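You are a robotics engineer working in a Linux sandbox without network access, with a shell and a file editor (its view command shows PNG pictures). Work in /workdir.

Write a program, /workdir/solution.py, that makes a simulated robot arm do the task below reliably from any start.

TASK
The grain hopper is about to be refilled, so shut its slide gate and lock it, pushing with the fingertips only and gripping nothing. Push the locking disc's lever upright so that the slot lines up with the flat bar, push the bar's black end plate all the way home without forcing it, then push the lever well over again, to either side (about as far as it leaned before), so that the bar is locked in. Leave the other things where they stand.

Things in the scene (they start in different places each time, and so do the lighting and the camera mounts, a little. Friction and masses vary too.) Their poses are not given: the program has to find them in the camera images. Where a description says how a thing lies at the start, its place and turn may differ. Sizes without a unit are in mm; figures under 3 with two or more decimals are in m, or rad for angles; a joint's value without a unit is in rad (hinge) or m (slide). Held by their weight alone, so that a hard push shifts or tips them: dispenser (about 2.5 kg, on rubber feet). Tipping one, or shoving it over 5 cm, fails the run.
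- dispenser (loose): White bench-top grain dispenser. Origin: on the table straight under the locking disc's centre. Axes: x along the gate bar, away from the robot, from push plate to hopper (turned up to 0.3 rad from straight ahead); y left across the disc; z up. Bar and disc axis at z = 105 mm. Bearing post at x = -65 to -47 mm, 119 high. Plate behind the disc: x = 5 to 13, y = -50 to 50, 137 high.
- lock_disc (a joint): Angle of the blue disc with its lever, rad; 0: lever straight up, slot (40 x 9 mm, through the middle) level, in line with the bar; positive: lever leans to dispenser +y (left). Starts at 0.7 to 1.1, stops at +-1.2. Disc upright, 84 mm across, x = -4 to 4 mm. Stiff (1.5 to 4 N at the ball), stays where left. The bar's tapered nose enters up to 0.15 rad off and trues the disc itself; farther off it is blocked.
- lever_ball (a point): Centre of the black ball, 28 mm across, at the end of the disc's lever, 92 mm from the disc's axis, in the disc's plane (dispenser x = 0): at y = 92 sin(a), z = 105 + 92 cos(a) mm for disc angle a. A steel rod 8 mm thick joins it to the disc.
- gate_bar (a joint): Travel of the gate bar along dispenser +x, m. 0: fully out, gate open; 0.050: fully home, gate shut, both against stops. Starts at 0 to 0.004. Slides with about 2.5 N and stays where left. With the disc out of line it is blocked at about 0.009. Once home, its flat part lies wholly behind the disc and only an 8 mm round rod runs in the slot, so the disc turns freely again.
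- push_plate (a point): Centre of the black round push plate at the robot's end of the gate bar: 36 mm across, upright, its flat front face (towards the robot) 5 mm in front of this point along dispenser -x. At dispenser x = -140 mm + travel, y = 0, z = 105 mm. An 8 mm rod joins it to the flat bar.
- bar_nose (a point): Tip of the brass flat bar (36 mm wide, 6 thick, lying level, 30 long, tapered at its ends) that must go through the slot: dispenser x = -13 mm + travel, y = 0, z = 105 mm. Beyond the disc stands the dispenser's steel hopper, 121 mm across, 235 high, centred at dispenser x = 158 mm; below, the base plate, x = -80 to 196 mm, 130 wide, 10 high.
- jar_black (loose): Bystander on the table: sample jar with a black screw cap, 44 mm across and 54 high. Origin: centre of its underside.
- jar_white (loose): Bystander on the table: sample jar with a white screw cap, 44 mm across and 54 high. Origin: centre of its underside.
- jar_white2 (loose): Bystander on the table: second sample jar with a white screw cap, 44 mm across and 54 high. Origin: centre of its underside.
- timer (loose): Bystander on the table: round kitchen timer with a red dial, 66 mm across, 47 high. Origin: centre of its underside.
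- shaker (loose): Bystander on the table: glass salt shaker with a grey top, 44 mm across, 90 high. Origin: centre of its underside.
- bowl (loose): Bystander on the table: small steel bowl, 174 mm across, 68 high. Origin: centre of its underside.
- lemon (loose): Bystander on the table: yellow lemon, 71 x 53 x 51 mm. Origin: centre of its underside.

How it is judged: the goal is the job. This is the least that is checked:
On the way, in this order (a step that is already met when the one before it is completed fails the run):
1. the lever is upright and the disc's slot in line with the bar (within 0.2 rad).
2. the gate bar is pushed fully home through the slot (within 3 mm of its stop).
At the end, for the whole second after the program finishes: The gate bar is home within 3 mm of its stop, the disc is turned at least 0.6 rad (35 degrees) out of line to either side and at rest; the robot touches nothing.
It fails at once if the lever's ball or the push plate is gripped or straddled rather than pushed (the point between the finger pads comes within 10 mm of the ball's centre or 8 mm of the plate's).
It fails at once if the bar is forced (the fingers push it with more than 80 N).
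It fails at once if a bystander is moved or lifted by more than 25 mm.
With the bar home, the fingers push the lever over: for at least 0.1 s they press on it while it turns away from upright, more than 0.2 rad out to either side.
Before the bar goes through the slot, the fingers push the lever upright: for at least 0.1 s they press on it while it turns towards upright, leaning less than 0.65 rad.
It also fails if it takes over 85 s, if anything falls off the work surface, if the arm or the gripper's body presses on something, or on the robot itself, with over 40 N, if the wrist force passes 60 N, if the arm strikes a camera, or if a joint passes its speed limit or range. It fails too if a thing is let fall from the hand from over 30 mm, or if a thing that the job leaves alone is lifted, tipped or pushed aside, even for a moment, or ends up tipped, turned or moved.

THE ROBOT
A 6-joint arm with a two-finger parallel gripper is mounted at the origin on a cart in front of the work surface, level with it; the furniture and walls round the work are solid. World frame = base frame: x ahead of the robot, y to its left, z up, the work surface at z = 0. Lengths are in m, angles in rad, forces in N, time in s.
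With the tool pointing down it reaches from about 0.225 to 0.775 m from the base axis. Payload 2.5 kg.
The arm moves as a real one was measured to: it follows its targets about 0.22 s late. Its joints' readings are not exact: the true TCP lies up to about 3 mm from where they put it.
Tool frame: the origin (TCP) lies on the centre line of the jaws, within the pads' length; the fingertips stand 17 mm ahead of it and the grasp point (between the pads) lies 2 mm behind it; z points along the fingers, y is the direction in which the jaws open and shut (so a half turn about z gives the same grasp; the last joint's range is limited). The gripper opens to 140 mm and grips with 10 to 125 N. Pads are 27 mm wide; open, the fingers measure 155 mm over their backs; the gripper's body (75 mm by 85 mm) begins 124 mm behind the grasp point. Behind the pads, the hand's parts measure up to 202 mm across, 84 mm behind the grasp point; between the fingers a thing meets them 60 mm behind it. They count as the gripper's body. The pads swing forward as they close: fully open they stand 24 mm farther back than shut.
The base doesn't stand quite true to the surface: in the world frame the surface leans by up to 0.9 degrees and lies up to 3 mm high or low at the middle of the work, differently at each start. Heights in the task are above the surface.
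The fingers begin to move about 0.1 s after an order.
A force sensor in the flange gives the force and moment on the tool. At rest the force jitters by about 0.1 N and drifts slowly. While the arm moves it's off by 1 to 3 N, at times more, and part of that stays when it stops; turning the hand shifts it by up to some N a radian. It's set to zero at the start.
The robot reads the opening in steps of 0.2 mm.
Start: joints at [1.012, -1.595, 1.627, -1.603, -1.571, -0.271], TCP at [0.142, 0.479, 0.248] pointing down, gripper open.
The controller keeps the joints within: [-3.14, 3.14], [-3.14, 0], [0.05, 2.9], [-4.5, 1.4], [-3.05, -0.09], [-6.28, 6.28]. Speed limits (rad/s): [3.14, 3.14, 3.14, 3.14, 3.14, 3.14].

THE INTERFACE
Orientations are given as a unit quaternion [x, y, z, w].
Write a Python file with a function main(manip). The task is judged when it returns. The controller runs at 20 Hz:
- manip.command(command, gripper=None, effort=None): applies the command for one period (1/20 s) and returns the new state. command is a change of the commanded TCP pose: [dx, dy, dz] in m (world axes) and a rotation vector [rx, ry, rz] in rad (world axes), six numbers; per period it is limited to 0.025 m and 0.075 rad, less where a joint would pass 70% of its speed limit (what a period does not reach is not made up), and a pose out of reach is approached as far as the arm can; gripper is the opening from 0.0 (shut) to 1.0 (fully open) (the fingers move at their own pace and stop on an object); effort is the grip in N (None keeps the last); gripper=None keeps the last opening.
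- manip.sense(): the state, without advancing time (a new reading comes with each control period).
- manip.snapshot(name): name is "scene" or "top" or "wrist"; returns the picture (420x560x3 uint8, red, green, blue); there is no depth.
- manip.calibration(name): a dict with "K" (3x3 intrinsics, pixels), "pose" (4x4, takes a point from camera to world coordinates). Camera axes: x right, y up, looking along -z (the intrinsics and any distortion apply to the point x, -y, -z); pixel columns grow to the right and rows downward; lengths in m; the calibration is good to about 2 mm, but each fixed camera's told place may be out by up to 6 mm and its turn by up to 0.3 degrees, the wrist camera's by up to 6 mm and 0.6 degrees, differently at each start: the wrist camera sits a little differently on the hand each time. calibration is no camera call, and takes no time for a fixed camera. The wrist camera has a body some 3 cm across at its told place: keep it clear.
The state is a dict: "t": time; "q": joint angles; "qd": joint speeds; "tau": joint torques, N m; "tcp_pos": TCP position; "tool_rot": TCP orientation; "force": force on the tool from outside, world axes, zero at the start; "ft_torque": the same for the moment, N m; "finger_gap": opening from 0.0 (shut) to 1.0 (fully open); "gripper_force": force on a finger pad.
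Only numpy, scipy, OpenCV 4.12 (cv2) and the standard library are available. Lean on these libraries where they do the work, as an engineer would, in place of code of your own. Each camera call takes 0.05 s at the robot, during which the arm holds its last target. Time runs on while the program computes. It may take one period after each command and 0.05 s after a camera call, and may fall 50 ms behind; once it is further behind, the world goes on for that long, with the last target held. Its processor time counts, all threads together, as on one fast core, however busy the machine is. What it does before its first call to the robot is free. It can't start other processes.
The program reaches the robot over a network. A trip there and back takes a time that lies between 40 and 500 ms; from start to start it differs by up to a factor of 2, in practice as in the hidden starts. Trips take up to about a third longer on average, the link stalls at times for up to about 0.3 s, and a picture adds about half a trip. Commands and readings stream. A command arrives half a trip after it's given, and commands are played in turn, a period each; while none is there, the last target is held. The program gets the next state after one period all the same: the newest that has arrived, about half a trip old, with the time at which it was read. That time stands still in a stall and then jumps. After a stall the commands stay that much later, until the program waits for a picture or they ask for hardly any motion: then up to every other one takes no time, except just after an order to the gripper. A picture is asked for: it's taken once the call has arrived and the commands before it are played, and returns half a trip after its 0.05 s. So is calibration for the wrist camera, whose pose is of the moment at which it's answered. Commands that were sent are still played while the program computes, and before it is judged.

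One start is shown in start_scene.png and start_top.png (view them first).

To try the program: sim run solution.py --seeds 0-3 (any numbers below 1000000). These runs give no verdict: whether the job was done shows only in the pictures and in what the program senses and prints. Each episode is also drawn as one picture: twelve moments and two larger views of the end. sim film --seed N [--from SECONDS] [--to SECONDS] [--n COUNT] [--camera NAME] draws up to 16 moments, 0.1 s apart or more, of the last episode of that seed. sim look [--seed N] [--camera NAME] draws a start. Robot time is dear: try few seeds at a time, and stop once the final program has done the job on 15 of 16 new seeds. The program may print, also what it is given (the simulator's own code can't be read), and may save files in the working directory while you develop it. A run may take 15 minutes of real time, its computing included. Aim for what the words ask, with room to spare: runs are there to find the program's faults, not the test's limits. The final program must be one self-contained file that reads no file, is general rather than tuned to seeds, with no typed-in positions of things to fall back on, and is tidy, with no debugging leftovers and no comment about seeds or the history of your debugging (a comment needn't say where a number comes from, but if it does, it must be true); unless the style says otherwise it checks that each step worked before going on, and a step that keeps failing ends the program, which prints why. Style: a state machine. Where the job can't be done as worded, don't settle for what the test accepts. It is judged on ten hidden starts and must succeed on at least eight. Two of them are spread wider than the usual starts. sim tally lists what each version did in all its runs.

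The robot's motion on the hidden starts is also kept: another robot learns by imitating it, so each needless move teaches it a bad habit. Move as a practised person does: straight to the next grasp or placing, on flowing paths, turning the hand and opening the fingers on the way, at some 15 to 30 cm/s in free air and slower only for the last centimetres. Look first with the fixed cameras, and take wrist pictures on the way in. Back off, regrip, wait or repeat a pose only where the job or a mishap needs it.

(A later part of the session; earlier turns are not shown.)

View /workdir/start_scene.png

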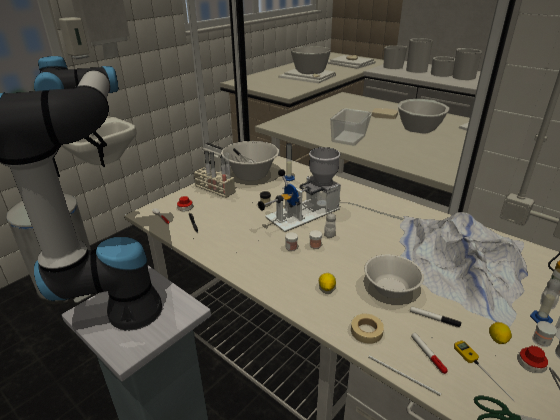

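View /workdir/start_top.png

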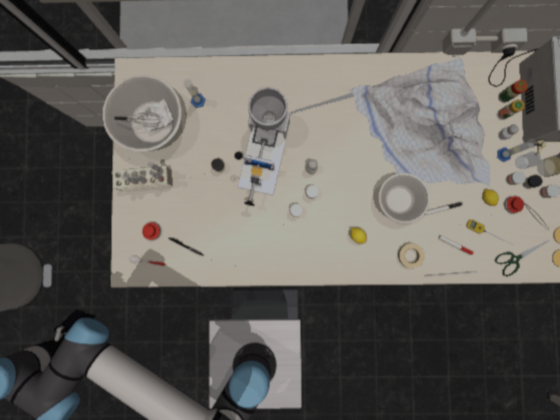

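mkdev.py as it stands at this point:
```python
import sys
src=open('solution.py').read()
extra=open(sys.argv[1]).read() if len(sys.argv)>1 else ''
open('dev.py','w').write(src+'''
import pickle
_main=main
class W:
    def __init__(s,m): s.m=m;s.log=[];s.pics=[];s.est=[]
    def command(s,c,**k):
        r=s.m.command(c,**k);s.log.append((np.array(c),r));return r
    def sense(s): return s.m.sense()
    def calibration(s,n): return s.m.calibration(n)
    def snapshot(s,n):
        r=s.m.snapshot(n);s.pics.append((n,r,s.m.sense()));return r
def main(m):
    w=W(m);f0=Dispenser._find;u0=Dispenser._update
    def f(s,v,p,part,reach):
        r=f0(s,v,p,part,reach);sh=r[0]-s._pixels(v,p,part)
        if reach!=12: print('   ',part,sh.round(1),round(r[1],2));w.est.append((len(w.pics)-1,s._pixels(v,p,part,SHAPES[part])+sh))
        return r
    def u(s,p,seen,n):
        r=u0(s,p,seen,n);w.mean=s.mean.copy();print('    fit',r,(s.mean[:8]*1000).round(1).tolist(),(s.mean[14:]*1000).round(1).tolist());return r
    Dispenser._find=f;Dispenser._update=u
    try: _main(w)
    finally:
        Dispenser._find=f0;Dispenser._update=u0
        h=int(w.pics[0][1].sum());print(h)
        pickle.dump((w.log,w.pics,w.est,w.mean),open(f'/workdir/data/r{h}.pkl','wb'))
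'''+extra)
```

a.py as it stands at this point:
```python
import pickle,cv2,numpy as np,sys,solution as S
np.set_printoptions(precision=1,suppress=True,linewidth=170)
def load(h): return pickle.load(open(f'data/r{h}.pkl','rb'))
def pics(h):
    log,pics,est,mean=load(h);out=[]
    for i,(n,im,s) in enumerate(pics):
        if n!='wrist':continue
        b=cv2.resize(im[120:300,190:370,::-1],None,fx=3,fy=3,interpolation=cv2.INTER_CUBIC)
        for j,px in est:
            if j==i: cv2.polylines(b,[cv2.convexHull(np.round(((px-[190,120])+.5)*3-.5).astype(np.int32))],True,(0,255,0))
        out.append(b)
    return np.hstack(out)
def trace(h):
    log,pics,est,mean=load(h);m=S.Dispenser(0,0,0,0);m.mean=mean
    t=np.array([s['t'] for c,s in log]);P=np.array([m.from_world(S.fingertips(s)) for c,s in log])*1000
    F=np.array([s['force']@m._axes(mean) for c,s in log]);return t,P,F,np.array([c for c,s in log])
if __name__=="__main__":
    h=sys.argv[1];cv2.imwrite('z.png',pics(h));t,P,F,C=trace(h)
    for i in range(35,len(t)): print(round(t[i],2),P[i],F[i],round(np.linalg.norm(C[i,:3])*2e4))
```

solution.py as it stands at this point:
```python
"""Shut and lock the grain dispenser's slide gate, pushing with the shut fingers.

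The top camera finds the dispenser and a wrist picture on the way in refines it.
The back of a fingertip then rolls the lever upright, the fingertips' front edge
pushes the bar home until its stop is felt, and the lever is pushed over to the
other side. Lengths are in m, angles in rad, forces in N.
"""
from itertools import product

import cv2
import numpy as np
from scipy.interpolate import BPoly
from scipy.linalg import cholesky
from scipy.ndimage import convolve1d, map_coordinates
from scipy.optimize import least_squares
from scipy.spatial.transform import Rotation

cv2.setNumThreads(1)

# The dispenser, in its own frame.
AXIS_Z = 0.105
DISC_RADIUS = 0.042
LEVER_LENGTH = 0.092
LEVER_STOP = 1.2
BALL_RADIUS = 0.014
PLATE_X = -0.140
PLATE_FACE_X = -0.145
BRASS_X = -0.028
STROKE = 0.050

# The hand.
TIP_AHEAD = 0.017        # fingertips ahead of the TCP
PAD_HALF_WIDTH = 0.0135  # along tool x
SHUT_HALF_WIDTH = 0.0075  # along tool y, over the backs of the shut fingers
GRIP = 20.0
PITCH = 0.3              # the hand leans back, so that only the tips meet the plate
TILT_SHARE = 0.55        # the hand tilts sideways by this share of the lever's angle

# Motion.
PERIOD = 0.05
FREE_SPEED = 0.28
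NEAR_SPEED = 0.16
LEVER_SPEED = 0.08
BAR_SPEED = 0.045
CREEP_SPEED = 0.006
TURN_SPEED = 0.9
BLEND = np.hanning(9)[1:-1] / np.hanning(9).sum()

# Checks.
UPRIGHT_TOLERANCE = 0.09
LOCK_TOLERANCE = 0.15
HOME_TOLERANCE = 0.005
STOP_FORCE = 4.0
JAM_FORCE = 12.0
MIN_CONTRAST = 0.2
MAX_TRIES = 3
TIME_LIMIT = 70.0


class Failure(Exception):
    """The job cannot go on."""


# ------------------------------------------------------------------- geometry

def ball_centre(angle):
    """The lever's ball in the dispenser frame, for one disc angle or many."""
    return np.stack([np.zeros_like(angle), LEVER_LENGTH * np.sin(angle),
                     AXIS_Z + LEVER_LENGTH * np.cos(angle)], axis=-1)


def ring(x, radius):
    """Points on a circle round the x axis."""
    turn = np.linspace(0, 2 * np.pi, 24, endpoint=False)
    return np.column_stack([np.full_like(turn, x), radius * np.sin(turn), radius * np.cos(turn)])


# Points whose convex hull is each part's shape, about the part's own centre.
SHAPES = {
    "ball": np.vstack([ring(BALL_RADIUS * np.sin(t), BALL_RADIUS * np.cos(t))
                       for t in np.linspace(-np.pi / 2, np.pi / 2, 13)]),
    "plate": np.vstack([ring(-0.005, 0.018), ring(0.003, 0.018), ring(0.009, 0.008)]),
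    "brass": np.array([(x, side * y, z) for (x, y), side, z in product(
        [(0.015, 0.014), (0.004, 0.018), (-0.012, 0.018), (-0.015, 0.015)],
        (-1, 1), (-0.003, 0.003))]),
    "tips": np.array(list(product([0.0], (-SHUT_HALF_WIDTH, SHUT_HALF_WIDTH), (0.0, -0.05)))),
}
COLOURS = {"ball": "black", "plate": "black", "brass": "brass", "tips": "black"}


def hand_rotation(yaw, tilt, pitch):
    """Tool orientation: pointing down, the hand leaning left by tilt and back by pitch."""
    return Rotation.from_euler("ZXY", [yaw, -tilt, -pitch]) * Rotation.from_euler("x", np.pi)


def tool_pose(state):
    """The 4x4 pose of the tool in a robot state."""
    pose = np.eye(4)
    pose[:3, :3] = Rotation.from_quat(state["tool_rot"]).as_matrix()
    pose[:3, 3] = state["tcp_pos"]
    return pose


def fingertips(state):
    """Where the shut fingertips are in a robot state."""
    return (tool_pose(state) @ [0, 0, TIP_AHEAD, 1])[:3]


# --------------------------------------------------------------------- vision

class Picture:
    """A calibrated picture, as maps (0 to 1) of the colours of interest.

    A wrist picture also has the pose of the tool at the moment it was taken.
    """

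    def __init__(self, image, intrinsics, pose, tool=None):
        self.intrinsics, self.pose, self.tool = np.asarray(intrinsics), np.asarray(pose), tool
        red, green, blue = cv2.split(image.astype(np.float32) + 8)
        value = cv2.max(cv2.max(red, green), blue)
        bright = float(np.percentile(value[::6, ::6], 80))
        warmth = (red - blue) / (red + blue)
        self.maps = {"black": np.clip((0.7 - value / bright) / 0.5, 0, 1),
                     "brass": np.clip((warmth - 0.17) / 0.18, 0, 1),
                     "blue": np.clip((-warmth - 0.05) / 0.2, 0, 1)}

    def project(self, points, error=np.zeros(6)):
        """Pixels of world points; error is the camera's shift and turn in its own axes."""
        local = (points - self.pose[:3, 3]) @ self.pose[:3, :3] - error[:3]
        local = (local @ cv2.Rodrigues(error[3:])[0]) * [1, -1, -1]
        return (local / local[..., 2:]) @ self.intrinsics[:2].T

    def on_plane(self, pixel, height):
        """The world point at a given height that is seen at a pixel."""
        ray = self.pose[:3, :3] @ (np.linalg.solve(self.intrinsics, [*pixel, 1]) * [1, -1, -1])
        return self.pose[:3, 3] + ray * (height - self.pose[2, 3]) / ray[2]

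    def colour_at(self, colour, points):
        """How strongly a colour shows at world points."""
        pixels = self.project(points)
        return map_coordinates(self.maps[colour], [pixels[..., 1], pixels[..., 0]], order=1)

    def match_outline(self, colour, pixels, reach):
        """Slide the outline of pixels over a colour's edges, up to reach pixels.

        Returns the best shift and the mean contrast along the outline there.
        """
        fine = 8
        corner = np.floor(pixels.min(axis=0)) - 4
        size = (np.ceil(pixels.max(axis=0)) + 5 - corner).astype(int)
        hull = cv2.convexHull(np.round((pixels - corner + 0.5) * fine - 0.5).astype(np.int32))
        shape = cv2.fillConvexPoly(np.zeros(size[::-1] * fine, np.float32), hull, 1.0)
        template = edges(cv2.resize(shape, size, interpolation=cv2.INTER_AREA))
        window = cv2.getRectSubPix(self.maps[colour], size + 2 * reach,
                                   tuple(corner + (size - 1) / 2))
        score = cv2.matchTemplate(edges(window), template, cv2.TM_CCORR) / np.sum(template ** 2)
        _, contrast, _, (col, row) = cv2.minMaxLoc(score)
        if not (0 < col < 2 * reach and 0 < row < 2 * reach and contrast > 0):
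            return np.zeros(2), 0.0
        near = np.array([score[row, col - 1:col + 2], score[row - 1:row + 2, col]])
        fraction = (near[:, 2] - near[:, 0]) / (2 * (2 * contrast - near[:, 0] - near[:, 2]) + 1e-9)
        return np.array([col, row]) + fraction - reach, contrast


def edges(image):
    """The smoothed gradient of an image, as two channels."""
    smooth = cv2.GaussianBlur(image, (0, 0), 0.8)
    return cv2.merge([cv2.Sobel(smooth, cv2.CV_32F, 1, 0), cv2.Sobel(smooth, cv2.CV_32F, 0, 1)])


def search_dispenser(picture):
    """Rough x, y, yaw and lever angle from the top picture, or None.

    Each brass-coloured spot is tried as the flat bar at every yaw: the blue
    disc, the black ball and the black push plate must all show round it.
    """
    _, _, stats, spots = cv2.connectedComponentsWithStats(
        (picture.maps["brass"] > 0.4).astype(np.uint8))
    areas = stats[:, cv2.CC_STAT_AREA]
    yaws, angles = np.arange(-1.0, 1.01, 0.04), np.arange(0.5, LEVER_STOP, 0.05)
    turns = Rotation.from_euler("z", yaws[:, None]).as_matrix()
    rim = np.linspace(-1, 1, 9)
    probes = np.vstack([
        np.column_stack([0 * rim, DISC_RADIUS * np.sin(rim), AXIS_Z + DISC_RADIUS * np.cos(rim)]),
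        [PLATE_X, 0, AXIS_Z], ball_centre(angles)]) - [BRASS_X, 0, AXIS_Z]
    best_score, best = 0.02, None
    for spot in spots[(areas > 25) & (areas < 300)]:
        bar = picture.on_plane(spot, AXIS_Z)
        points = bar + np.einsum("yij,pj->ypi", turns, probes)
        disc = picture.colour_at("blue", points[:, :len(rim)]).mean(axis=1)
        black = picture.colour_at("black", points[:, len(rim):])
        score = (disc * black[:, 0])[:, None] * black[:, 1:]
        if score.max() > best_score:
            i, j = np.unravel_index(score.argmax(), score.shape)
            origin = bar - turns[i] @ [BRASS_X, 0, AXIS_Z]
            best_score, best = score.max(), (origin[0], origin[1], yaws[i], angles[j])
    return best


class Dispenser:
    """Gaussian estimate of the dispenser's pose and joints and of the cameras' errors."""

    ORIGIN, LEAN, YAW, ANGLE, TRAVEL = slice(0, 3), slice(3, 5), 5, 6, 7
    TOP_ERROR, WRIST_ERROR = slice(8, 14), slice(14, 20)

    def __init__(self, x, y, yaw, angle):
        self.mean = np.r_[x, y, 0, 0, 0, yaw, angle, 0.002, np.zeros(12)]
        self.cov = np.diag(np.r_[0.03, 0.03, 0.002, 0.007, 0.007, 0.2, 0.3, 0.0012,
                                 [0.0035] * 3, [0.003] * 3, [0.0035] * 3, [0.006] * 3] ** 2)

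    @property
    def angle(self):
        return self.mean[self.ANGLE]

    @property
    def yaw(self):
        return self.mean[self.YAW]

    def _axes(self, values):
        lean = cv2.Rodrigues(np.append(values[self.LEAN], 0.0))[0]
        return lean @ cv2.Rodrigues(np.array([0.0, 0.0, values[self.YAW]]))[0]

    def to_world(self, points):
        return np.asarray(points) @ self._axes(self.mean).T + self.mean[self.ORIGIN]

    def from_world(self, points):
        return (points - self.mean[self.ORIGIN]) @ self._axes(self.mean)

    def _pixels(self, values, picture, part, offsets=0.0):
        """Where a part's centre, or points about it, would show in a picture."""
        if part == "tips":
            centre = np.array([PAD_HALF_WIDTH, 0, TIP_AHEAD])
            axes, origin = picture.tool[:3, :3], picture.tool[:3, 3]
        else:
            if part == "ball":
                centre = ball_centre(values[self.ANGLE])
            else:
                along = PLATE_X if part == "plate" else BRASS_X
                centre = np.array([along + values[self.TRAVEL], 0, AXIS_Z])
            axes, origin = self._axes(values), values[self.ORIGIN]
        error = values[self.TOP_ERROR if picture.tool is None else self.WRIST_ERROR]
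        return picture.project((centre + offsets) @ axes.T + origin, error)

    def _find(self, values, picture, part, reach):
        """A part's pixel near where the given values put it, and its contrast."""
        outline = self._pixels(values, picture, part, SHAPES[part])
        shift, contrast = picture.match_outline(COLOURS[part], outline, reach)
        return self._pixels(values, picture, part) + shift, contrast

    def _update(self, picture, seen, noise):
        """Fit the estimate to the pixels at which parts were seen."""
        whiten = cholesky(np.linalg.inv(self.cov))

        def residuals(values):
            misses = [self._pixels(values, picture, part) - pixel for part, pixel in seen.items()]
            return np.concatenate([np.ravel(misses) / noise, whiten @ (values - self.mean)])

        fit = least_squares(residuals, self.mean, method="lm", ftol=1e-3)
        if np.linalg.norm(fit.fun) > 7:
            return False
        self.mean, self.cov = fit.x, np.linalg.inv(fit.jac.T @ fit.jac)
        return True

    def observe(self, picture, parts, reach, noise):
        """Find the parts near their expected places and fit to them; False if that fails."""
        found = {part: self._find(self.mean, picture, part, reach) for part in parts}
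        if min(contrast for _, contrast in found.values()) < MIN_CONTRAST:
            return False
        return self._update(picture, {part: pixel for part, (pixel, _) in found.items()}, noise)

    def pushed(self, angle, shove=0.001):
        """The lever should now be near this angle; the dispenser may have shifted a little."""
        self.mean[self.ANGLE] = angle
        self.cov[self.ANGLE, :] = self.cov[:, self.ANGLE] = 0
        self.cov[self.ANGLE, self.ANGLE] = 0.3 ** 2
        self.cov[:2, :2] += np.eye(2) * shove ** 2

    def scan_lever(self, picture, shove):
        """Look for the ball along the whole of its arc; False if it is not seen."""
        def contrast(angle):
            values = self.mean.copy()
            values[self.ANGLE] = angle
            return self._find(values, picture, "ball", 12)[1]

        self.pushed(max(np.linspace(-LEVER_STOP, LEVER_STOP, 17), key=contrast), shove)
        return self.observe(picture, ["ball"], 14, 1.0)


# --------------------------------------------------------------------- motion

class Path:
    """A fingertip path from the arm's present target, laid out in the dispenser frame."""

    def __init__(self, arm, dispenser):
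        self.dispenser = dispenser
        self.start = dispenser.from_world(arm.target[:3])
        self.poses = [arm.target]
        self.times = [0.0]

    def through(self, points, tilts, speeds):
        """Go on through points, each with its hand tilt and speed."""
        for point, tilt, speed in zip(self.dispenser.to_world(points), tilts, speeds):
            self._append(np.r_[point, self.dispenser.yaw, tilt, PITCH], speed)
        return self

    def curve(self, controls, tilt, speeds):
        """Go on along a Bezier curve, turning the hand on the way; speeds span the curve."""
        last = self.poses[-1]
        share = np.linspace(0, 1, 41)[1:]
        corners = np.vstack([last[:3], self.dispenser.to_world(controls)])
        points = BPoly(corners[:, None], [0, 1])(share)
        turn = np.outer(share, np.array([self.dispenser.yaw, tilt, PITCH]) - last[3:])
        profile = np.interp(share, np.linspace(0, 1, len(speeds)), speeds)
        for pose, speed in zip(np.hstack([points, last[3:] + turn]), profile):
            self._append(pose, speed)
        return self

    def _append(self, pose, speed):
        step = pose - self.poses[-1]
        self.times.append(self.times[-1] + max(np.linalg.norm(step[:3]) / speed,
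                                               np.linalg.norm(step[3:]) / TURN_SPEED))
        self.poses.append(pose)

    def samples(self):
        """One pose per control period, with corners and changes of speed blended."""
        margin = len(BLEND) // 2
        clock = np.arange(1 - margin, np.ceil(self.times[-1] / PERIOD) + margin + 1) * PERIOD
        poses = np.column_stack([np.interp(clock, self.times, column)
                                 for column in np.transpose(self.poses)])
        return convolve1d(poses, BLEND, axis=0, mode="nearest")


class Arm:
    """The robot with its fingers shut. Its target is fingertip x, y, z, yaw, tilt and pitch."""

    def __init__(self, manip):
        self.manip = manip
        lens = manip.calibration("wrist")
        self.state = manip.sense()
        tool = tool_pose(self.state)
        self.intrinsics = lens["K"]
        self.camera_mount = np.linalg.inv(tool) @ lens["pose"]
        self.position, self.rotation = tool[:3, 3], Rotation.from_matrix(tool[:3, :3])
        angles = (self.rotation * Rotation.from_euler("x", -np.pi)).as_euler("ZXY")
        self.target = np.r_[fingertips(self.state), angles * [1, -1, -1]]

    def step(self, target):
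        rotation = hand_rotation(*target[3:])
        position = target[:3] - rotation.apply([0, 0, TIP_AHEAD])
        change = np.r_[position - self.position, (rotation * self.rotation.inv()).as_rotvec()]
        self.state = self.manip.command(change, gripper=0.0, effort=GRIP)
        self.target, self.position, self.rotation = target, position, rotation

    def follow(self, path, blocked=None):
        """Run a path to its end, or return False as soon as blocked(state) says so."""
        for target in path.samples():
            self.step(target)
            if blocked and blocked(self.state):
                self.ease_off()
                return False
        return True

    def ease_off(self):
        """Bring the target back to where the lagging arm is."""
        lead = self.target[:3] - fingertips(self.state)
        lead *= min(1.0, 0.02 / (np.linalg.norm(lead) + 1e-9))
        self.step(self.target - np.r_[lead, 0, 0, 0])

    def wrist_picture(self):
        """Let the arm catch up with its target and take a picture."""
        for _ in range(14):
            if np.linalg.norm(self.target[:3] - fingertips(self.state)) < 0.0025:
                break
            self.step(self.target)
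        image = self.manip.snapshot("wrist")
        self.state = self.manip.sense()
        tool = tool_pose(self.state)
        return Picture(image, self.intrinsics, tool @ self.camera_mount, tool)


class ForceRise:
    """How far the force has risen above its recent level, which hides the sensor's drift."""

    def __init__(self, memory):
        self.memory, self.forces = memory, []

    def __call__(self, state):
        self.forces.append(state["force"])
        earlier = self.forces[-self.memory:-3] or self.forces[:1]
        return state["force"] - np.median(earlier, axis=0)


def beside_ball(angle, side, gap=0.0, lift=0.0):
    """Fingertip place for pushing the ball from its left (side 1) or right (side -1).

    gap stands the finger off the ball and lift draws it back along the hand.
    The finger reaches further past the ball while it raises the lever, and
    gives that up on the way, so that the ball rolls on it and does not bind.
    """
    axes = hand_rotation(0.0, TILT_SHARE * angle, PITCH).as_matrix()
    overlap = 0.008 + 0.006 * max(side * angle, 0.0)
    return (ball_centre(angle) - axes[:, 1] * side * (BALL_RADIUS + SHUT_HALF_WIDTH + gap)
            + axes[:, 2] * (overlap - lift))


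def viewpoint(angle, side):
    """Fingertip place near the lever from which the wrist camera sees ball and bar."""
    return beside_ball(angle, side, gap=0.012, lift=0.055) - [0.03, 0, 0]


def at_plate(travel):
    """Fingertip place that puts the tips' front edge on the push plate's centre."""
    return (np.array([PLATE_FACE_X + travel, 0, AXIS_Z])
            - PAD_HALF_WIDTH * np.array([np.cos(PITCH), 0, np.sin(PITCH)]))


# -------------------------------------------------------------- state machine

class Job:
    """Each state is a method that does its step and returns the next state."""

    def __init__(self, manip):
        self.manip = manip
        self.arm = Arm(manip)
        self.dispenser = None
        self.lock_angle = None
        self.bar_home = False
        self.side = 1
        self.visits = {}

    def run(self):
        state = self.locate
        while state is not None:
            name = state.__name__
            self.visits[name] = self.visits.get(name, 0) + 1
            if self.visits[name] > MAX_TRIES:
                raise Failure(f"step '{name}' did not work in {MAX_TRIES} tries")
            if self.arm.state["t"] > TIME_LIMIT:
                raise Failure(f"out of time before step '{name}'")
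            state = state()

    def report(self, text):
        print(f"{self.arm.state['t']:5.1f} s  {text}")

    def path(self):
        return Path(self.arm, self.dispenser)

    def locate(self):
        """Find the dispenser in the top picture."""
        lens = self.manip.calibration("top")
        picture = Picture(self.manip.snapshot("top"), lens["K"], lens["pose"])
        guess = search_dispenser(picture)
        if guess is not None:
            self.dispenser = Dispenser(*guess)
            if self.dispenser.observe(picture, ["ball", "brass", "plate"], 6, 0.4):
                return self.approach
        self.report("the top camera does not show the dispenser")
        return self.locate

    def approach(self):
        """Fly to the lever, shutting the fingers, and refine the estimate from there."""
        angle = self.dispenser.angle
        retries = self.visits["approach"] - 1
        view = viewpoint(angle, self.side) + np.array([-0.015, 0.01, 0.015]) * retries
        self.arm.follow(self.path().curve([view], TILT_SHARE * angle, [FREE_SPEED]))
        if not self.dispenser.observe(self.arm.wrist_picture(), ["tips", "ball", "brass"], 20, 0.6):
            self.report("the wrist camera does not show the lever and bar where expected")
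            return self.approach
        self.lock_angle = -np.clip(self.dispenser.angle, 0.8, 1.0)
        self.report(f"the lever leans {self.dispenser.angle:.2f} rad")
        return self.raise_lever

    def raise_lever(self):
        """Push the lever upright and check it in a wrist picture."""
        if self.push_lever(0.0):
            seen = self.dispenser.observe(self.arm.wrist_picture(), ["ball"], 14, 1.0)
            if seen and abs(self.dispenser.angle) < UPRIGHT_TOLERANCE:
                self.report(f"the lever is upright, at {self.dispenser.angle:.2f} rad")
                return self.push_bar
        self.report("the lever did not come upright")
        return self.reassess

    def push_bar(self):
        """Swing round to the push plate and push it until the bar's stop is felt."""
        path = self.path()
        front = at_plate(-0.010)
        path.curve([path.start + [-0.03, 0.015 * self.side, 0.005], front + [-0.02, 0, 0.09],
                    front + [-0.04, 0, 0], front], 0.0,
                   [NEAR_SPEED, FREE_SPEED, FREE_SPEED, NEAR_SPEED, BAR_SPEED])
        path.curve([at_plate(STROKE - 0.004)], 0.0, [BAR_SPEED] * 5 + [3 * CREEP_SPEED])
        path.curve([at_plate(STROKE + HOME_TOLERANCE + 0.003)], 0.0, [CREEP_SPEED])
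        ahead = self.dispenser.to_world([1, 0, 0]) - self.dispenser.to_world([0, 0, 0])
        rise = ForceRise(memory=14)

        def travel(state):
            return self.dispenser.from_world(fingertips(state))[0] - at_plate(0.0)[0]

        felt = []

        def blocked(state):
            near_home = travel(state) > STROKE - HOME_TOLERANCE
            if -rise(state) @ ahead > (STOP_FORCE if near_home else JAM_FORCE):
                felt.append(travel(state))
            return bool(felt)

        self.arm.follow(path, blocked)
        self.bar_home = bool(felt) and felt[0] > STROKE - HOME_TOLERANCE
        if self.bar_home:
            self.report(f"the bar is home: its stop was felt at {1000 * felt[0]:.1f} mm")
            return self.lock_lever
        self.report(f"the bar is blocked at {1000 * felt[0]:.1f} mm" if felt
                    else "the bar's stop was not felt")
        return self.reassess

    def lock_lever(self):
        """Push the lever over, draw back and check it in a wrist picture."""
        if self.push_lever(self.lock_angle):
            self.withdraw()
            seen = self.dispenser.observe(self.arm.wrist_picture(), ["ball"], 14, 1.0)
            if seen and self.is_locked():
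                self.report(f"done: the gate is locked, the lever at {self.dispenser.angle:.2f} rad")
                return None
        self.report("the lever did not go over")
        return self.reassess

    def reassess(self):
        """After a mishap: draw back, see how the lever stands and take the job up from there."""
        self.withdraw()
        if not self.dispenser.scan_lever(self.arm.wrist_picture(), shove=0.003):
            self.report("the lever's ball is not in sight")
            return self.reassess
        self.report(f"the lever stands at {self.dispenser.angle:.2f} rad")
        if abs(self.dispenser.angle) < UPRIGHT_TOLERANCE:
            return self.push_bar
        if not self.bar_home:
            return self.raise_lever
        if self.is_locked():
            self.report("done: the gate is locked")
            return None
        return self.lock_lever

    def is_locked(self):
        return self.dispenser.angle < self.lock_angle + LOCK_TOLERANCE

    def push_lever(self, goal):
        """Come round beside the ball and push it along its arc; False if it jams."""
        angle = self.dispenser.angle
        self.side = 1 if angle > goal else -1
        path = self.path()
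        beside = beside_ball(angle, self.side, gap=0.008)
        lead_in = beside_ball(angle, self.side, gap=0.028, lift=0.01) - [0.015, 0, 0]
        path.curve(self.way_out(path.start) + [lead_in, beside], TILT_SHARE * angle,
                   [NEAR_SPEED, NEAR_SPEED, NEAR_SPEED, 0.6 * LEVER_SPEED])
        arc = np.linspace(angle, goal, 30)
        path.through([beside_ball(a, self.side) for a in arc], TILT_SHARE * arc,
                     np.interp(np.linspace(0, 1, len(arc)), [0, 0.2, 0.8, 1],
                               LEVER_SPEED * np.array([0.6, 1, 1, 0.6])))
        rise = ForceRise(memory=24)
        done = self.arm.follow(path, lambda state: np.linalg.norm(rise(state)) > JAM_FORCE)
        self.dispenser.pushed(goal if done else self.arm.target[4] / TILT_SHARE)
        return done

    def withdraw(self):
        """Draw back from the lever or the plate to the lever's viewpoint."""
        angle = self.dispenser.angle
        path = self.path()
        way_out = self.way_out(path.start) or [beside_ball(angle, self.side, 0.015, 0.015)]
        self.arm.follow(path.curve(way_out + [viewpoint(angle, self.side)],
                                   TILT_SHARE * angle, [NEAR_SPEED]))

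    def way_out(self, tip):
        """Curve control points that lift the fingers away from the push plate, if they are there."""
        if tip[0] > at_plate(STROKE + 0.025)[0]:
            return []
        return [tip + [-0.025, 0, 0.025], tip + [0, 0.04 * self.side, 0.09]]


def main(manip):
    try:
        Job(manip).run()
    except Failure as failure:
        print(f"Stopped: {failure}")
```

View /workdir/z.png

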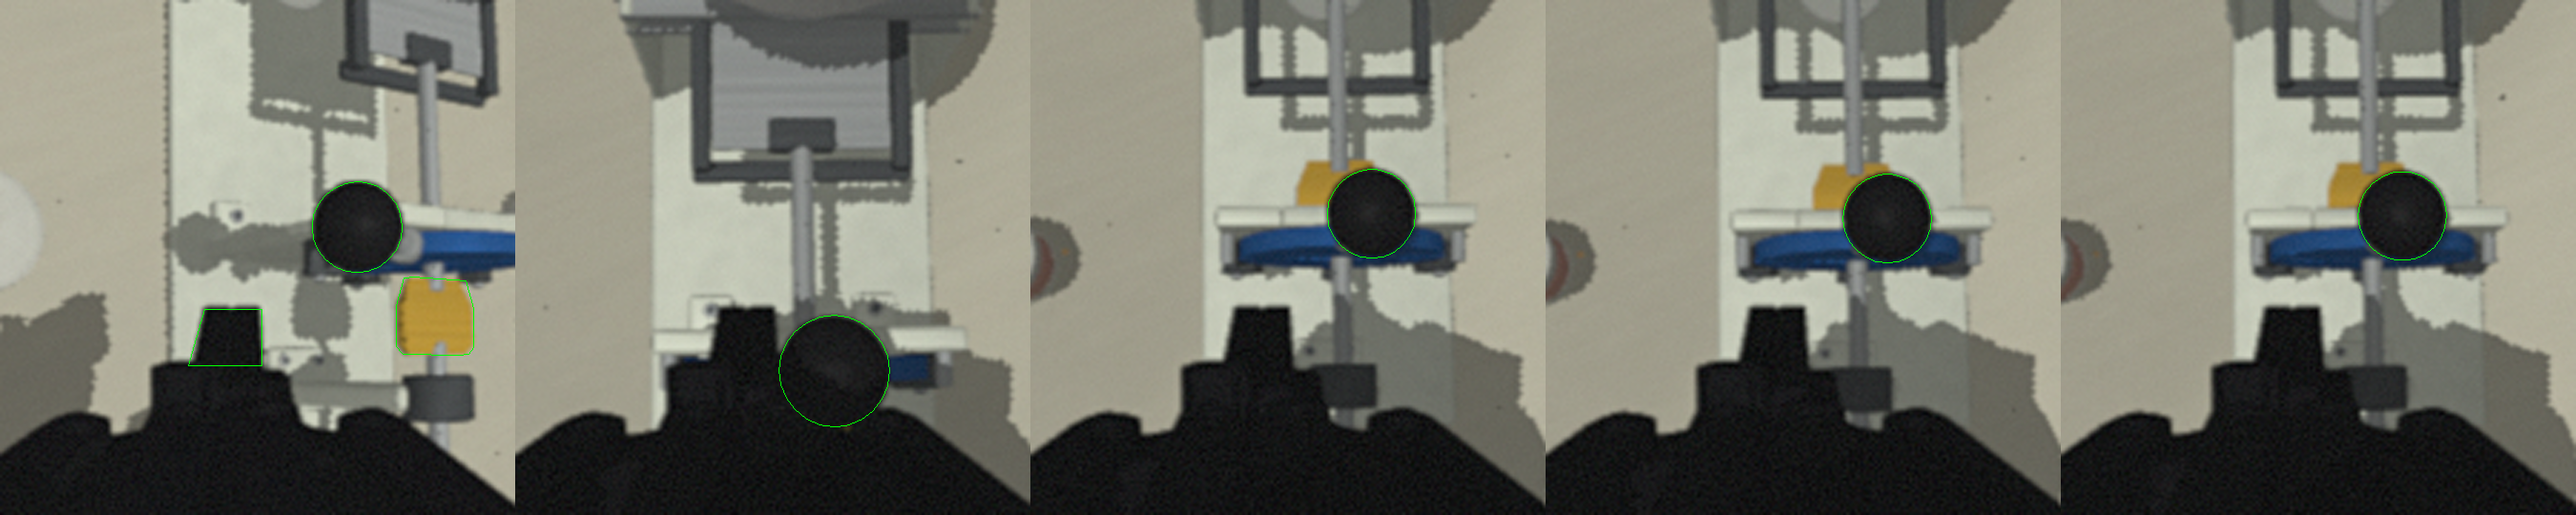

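```bash
cd /workdir; python3 - <<'E'
s=open('solution.py').read()
def rep(a,b):
    global s
    assert s.count(a)==1,a
    s=s.replace(a,b)
rep("CREEP_SPEED = 0.006","CREEP_SPEED = 0.0035")
rep("STOP_FORCE = 4.0","STOP_FORCE = 3.0")
rep("BAR_SPEED = 0.045","BAR_SPEED = 0.05")
rep('''        """Bring the target back to where the lagging arm is."""
        lead = self.target[:3] - fingertips(self.state)
        lead *= min(1.0, 0.02 / (np.linalg.norm(lead) + 1e-9))
''','''        """Bring the target back to just behind where the lagging arm is."""
        lead = self.target[:3] - fingertips(self.state)
        length = np.linalg.norm(lead) + 1e-9
        lead *= min(length + 0.002, 0.02) / length
''')
rep('''    The finger reaches further past the ball while it raises the lever, and
    gives that up on the way, so that the ball rolls on it and does not bind.
''','''    To raise the lever the finger starts further past the ball and rises a
    little faster than it, so that friction helps the ball up its arc.
''')
rep('''    overlap = 0.008 + 0.006 * max(side * angle, 0.0)
''','''    lean = max(side * angle, 0.0)
    overlap = 0.007 + 0.004 * lean + 0.0045 * lean ** 2
''')
rep('''        beside = beside_ball(angle, self.side, gap=0.008)
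        lead_in = beside_ball(angle, self.side, gap=0.028, lift=0.01) - [0.015, 0, 0]
        path.curve(self.way_out(path.start) + [lead_in, beside], TILT_SHARE * angle,
                   [NEAR_SPEED, NEAR_SPEED, NEAR_SPEED, 0.6 * LEVER_SPEED])
        arc = np.linspace(angle, goal, 30)
        path.through([beside_ball(a, self.side) for a in arc], TILT_SHARE * arc,
                     np.interp(np.linspace(0, 1, len(arc)), [0, 0.2, 0.8, 1],
                               LEVER_SPEED * np.array([0.6, 1, 1, 0.6])))
        rise = ForceRise(memory=24)
        done = self.arm.follow(path, lambda state: np.linalg.norm(rise(state)) > JAM_FORCE)
''','''        arc = np.linspace(angle + self.side * RUN_UP, goal, 30)
        points = [beside_ball(a, self.side) for a in arc]
        lead_in = beside_ball(arc[0] + self.side * 0.06, self.side, gap=0.004) - [0.025, 0, 0]
        path.curve(self.way_out(path.start) + [lead_in, points[0]], TILT_SHARE * arc[0],
                   [NEAR_SPEED, NEAR_SPEED, NEAR_SPEED, LEVER_SPEED])
        path.through(points, TILT_SHARE * arc,
                     LEVER_SPEED * np.interp(np.linspace(0, 1, len(arc)),
                                             [0, 0.15, 0.3, 0.85, 1], [0.8, 0.7, 1, 1, 0.7]))
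        rise = ForceRise(memory=24)

        def jammed(state):
            tip = self.dispenser.from_world(fingertips(state))
            return not is_at_plate(tip) and np.linalg.norm(rise(state)) > JAM_FORCE

        done = self.arm.follow(path, jammed)
''')
rep('''        if tip[0] > at_plate(STROKE + 0.025)[0]:
''','''        if not is_at_plate(tip):
''')
rep('''

# -------------------------------------------------------------- state''','''

def is_at_plate(tip):
    """Whether a fingertip place is over at the push plate's end of the dispenser."""
    return tip[0] < at_plate(STROKE + 0.025)[0]


# -------------------------------------------------------------- state''')
rep("TURN_SPEED = 0.9\n","TURN_SPEED = 0.9\nRUN_UP = 0.12            # the finger joins the ball's arc this angle before the ball\n")
rep("front + [-0.04, 0, 0], front]","front + [-0.03, 0, 0], front]")
rep("[NEAR_SPEED, FREE_SPEED, FREE_SPEED, NEAR_SPEED, BAR_SPEED]","[NEAR_SPEED, FREE_SPEED, FREE_SPEED, FREE_SPEED, NEAR_SPEED, BAR_SPEED]")
rep("[3 * CREEP_SPEED]","[0.3 * BAR_SPEED]")
open('solution.py','w').write(s)
E
python3 mkdev.py; sim run dev.py --seeds 0,4,7 | tee out.txt
cat > pl.py <<'E'
from a import *
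import re
hs=re.findall(r'^\s+(\d{8})$',open('out.txt').read(),re.M)
rows=[]
for h in hs:
    t,P,F,C=trace(h);im=np.full((330,1500,3),255,np.uint8)
    i0=np.argmax(t>3.0);F=F-F[i0]
    for v in range(-15,16,5): cv2.line(im,(0,165-v*10),(1500,165-v*10),(220,)*3)
    for k in range(16): cv2.line(im,(k*100,0),(k*100,330),(220,)*3)
    for k,c in enumerate([(0,0,255),(0,160,0),(255,0,0)]): cv2.polylines(im,[np.c_[t*100,165-F[:,k]*10].astype(np.int32)],False,c,1,cv2.LINE_AA)
    v=np.linalg.norm(np.diff(P,axis=0),axis=1)/np.maximum(np.diff(t),.01)
    cv2.polylines(im,[np.c_[t[1:]*100,329-v*.4].astype(np.int32)],False,(0,0,0),1,cv2.LINE_AA)
    p=pics(h)[:,:1620];p=cv2.resize(p,(int(p.shape[1]*220/540),220));q=np.zeros((330,660,3),np.uint8);q[:220,:p.shape[1]]=p
    rows.append(np.hstack([im,q]))
cv2.imwrite('z.png',np.vstack(rows))
E
python3 pl.py
```

View /workdir/z.png

```text
seed 0: ran (15.92 s, 0.32 s of it while the program computed)
  peaks (forces smoothed over 0.04 s; joint_speed as a share of its limit): {'wrist_N': 16.57, 'joint_speed': 0.22}
  printed:
        ball [-0.5  2.3] 0.72
        brass [-0.1  0.2] 0.74
        plate [1.6 1.4] 0.53
        fit True [589.4, -53.5, -0.0, -0.3, -0.7, -413.9, 1037.6, 2.6] [0.0, 0.0, 0.0, 0.0, 0.0, 0.0]
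        tips [2.7 5.7] 0.54
        ball [6.5 6.8] 0.75
        brass [4.3 4.3] 0.75
        fit True [587.1, -56.0, 0.3, -0.4, -1.1, -409.3, 1026.0, 2.9] [-1.6, 3.9, 0.2, 1.4, 1.5, -0.7]
      3.5 s  the lever leans 1.03 rad
        ball [-0.2  0.9] 0.43
        fit True [586.8, -55.7, 0.4, -0.7, -1.8, -411.1, 0.8, 3.0] [-1.7, 4.0, -0.2, 0.8, 1.5, -1.0]
      6.4 s  the lever is upright, at 0.00 rad
     10.2 s  the bar is home: its stop was felt at 48.7 mm
        ball [-2.6  0.7] 0.81
        fit True [586.4, -55.6, 0.4, -0.6, -1.6, -413.5, -970.6, 3.2] [-1.6, 3.9, 0.3, 1.1, 1.6, -1.0]
     14.6 s  done: the gate is locked, the lever at -0.97 rad
    66912593
seed 4: ran (15.6 s, 0.17 s of it while the program computed)
  peaks (forces smoothed over 0.04 s; joint_speed as a share of its limit): {'wrist_N': 11.93, 'joint_speed': 0.26}
  printed:
        ball [-1.7  1.3] 0.72
        brass [-0.3  0.2] 0.75
        plate [2.  1.9] 0.57
        fit True [625.2, -43.7, 0.1, 0.3, 0.5, -559.9, 939.1, 1.7] [0.0, 0.0, 0.0, 0.0, 0.0, 0.0]
        tips [ 0.5 -2.7] 0.47
        ball [-3.  -9.9] 0.59
        brass [-0.6 -7.4] 0.74
        fit True [631.1, -46.0, 0.1, 0.4, 0.7, -564.5, 960.6, 1.6] [-0.3, -1.7, -0.4, -1.4, 0.4, -0.3]
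      3.4 s  the lever leans 0.96 rad
        ball [-1.1 -0.1] 0.41
        fit True [631.2, -46.0, 0.0, 0.4, 0.7, -564.3, 8.6, 1.6] [-0.2, -1.7, -0.3, -1.4, 0.4, -0.3]
      6.3 s  the lever is upright, at 0.01 rad
     10.2 s  the bar is home: its stop was felt at 49.3 mm
        ball [-2.3  1.3] 0.6
        fit True [630.6, -45.7, 0.1, 0.5, 0.9, -568.5, -935.7, 1.8] [-0.2, -1.8, 0.3, -1.0, 0.5, -0.3]
     14.3 s  done: the gate is locked, the lever at -0.94 rad
    65897217
seed 7: ran (14.85 s, 0.12 s of it while the program computed)
  peaks (forces smoothed over 0.04 s; joint_speed as a share of its limit): {'wrist_N': 15.9, 'joint_speed': 0.22}
  printed:
        ball [0.7 2.4] 0.74
        brass [-0.1  0.4] 0.84
        plate [2.  0.7] 0.62
        fit True [562.2, 154.9, -0.0, 0.1, -1.0, 25.2, 804.7, 2.6] [0.0, 0.0, 0.0, 0.0, 0.0, 0.0]
        tips [-1.6  1.8] 0.57
        ball [ 2.1 -0. ] 0.73
        brass [3.1 0.7] 0.8
        fit True [563.3, 150.1, 0.6, 0.1, -0.6, 19.1, 823.6, 2.4] [1.2, 0.9, -1.1, 1.4, 0.5, 0.2]
      2.7 s  the lever leans 0.82 rad
        ball [-0.   3.2] 0.42
        fit True [561.9, 150.6, 1.0, 0.1, -2.8, 12.5, -3.0, 2.8] [1.1, 1.3, -2.5, -0.6, 0.5, -0.5]
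      5.3 s  the lever is upright, at -0.00 rad
      9.3 s  the bar is home: its stop was felt at 49.5 mm
        ball [-2.2  2.2] 0.71
        fit True [560.9, 150.3, 1.0, 0.1, -3.0, 5.6, -798.1, 3.1] [1.2, 1.2, -1.3, 0.1, 0.6, -0.5]
     13.5 s  done: the gate is locked, the lever at -0.80 rad
    59523019
seed 0 drawn, picture: /workdir/pics/film_17_0.png
seed 4 drawn, picture: /workdir/pics/film_17_4.png
seed 7 drawn, picture: /workdir/pics/film_17_7.png
3 run
```

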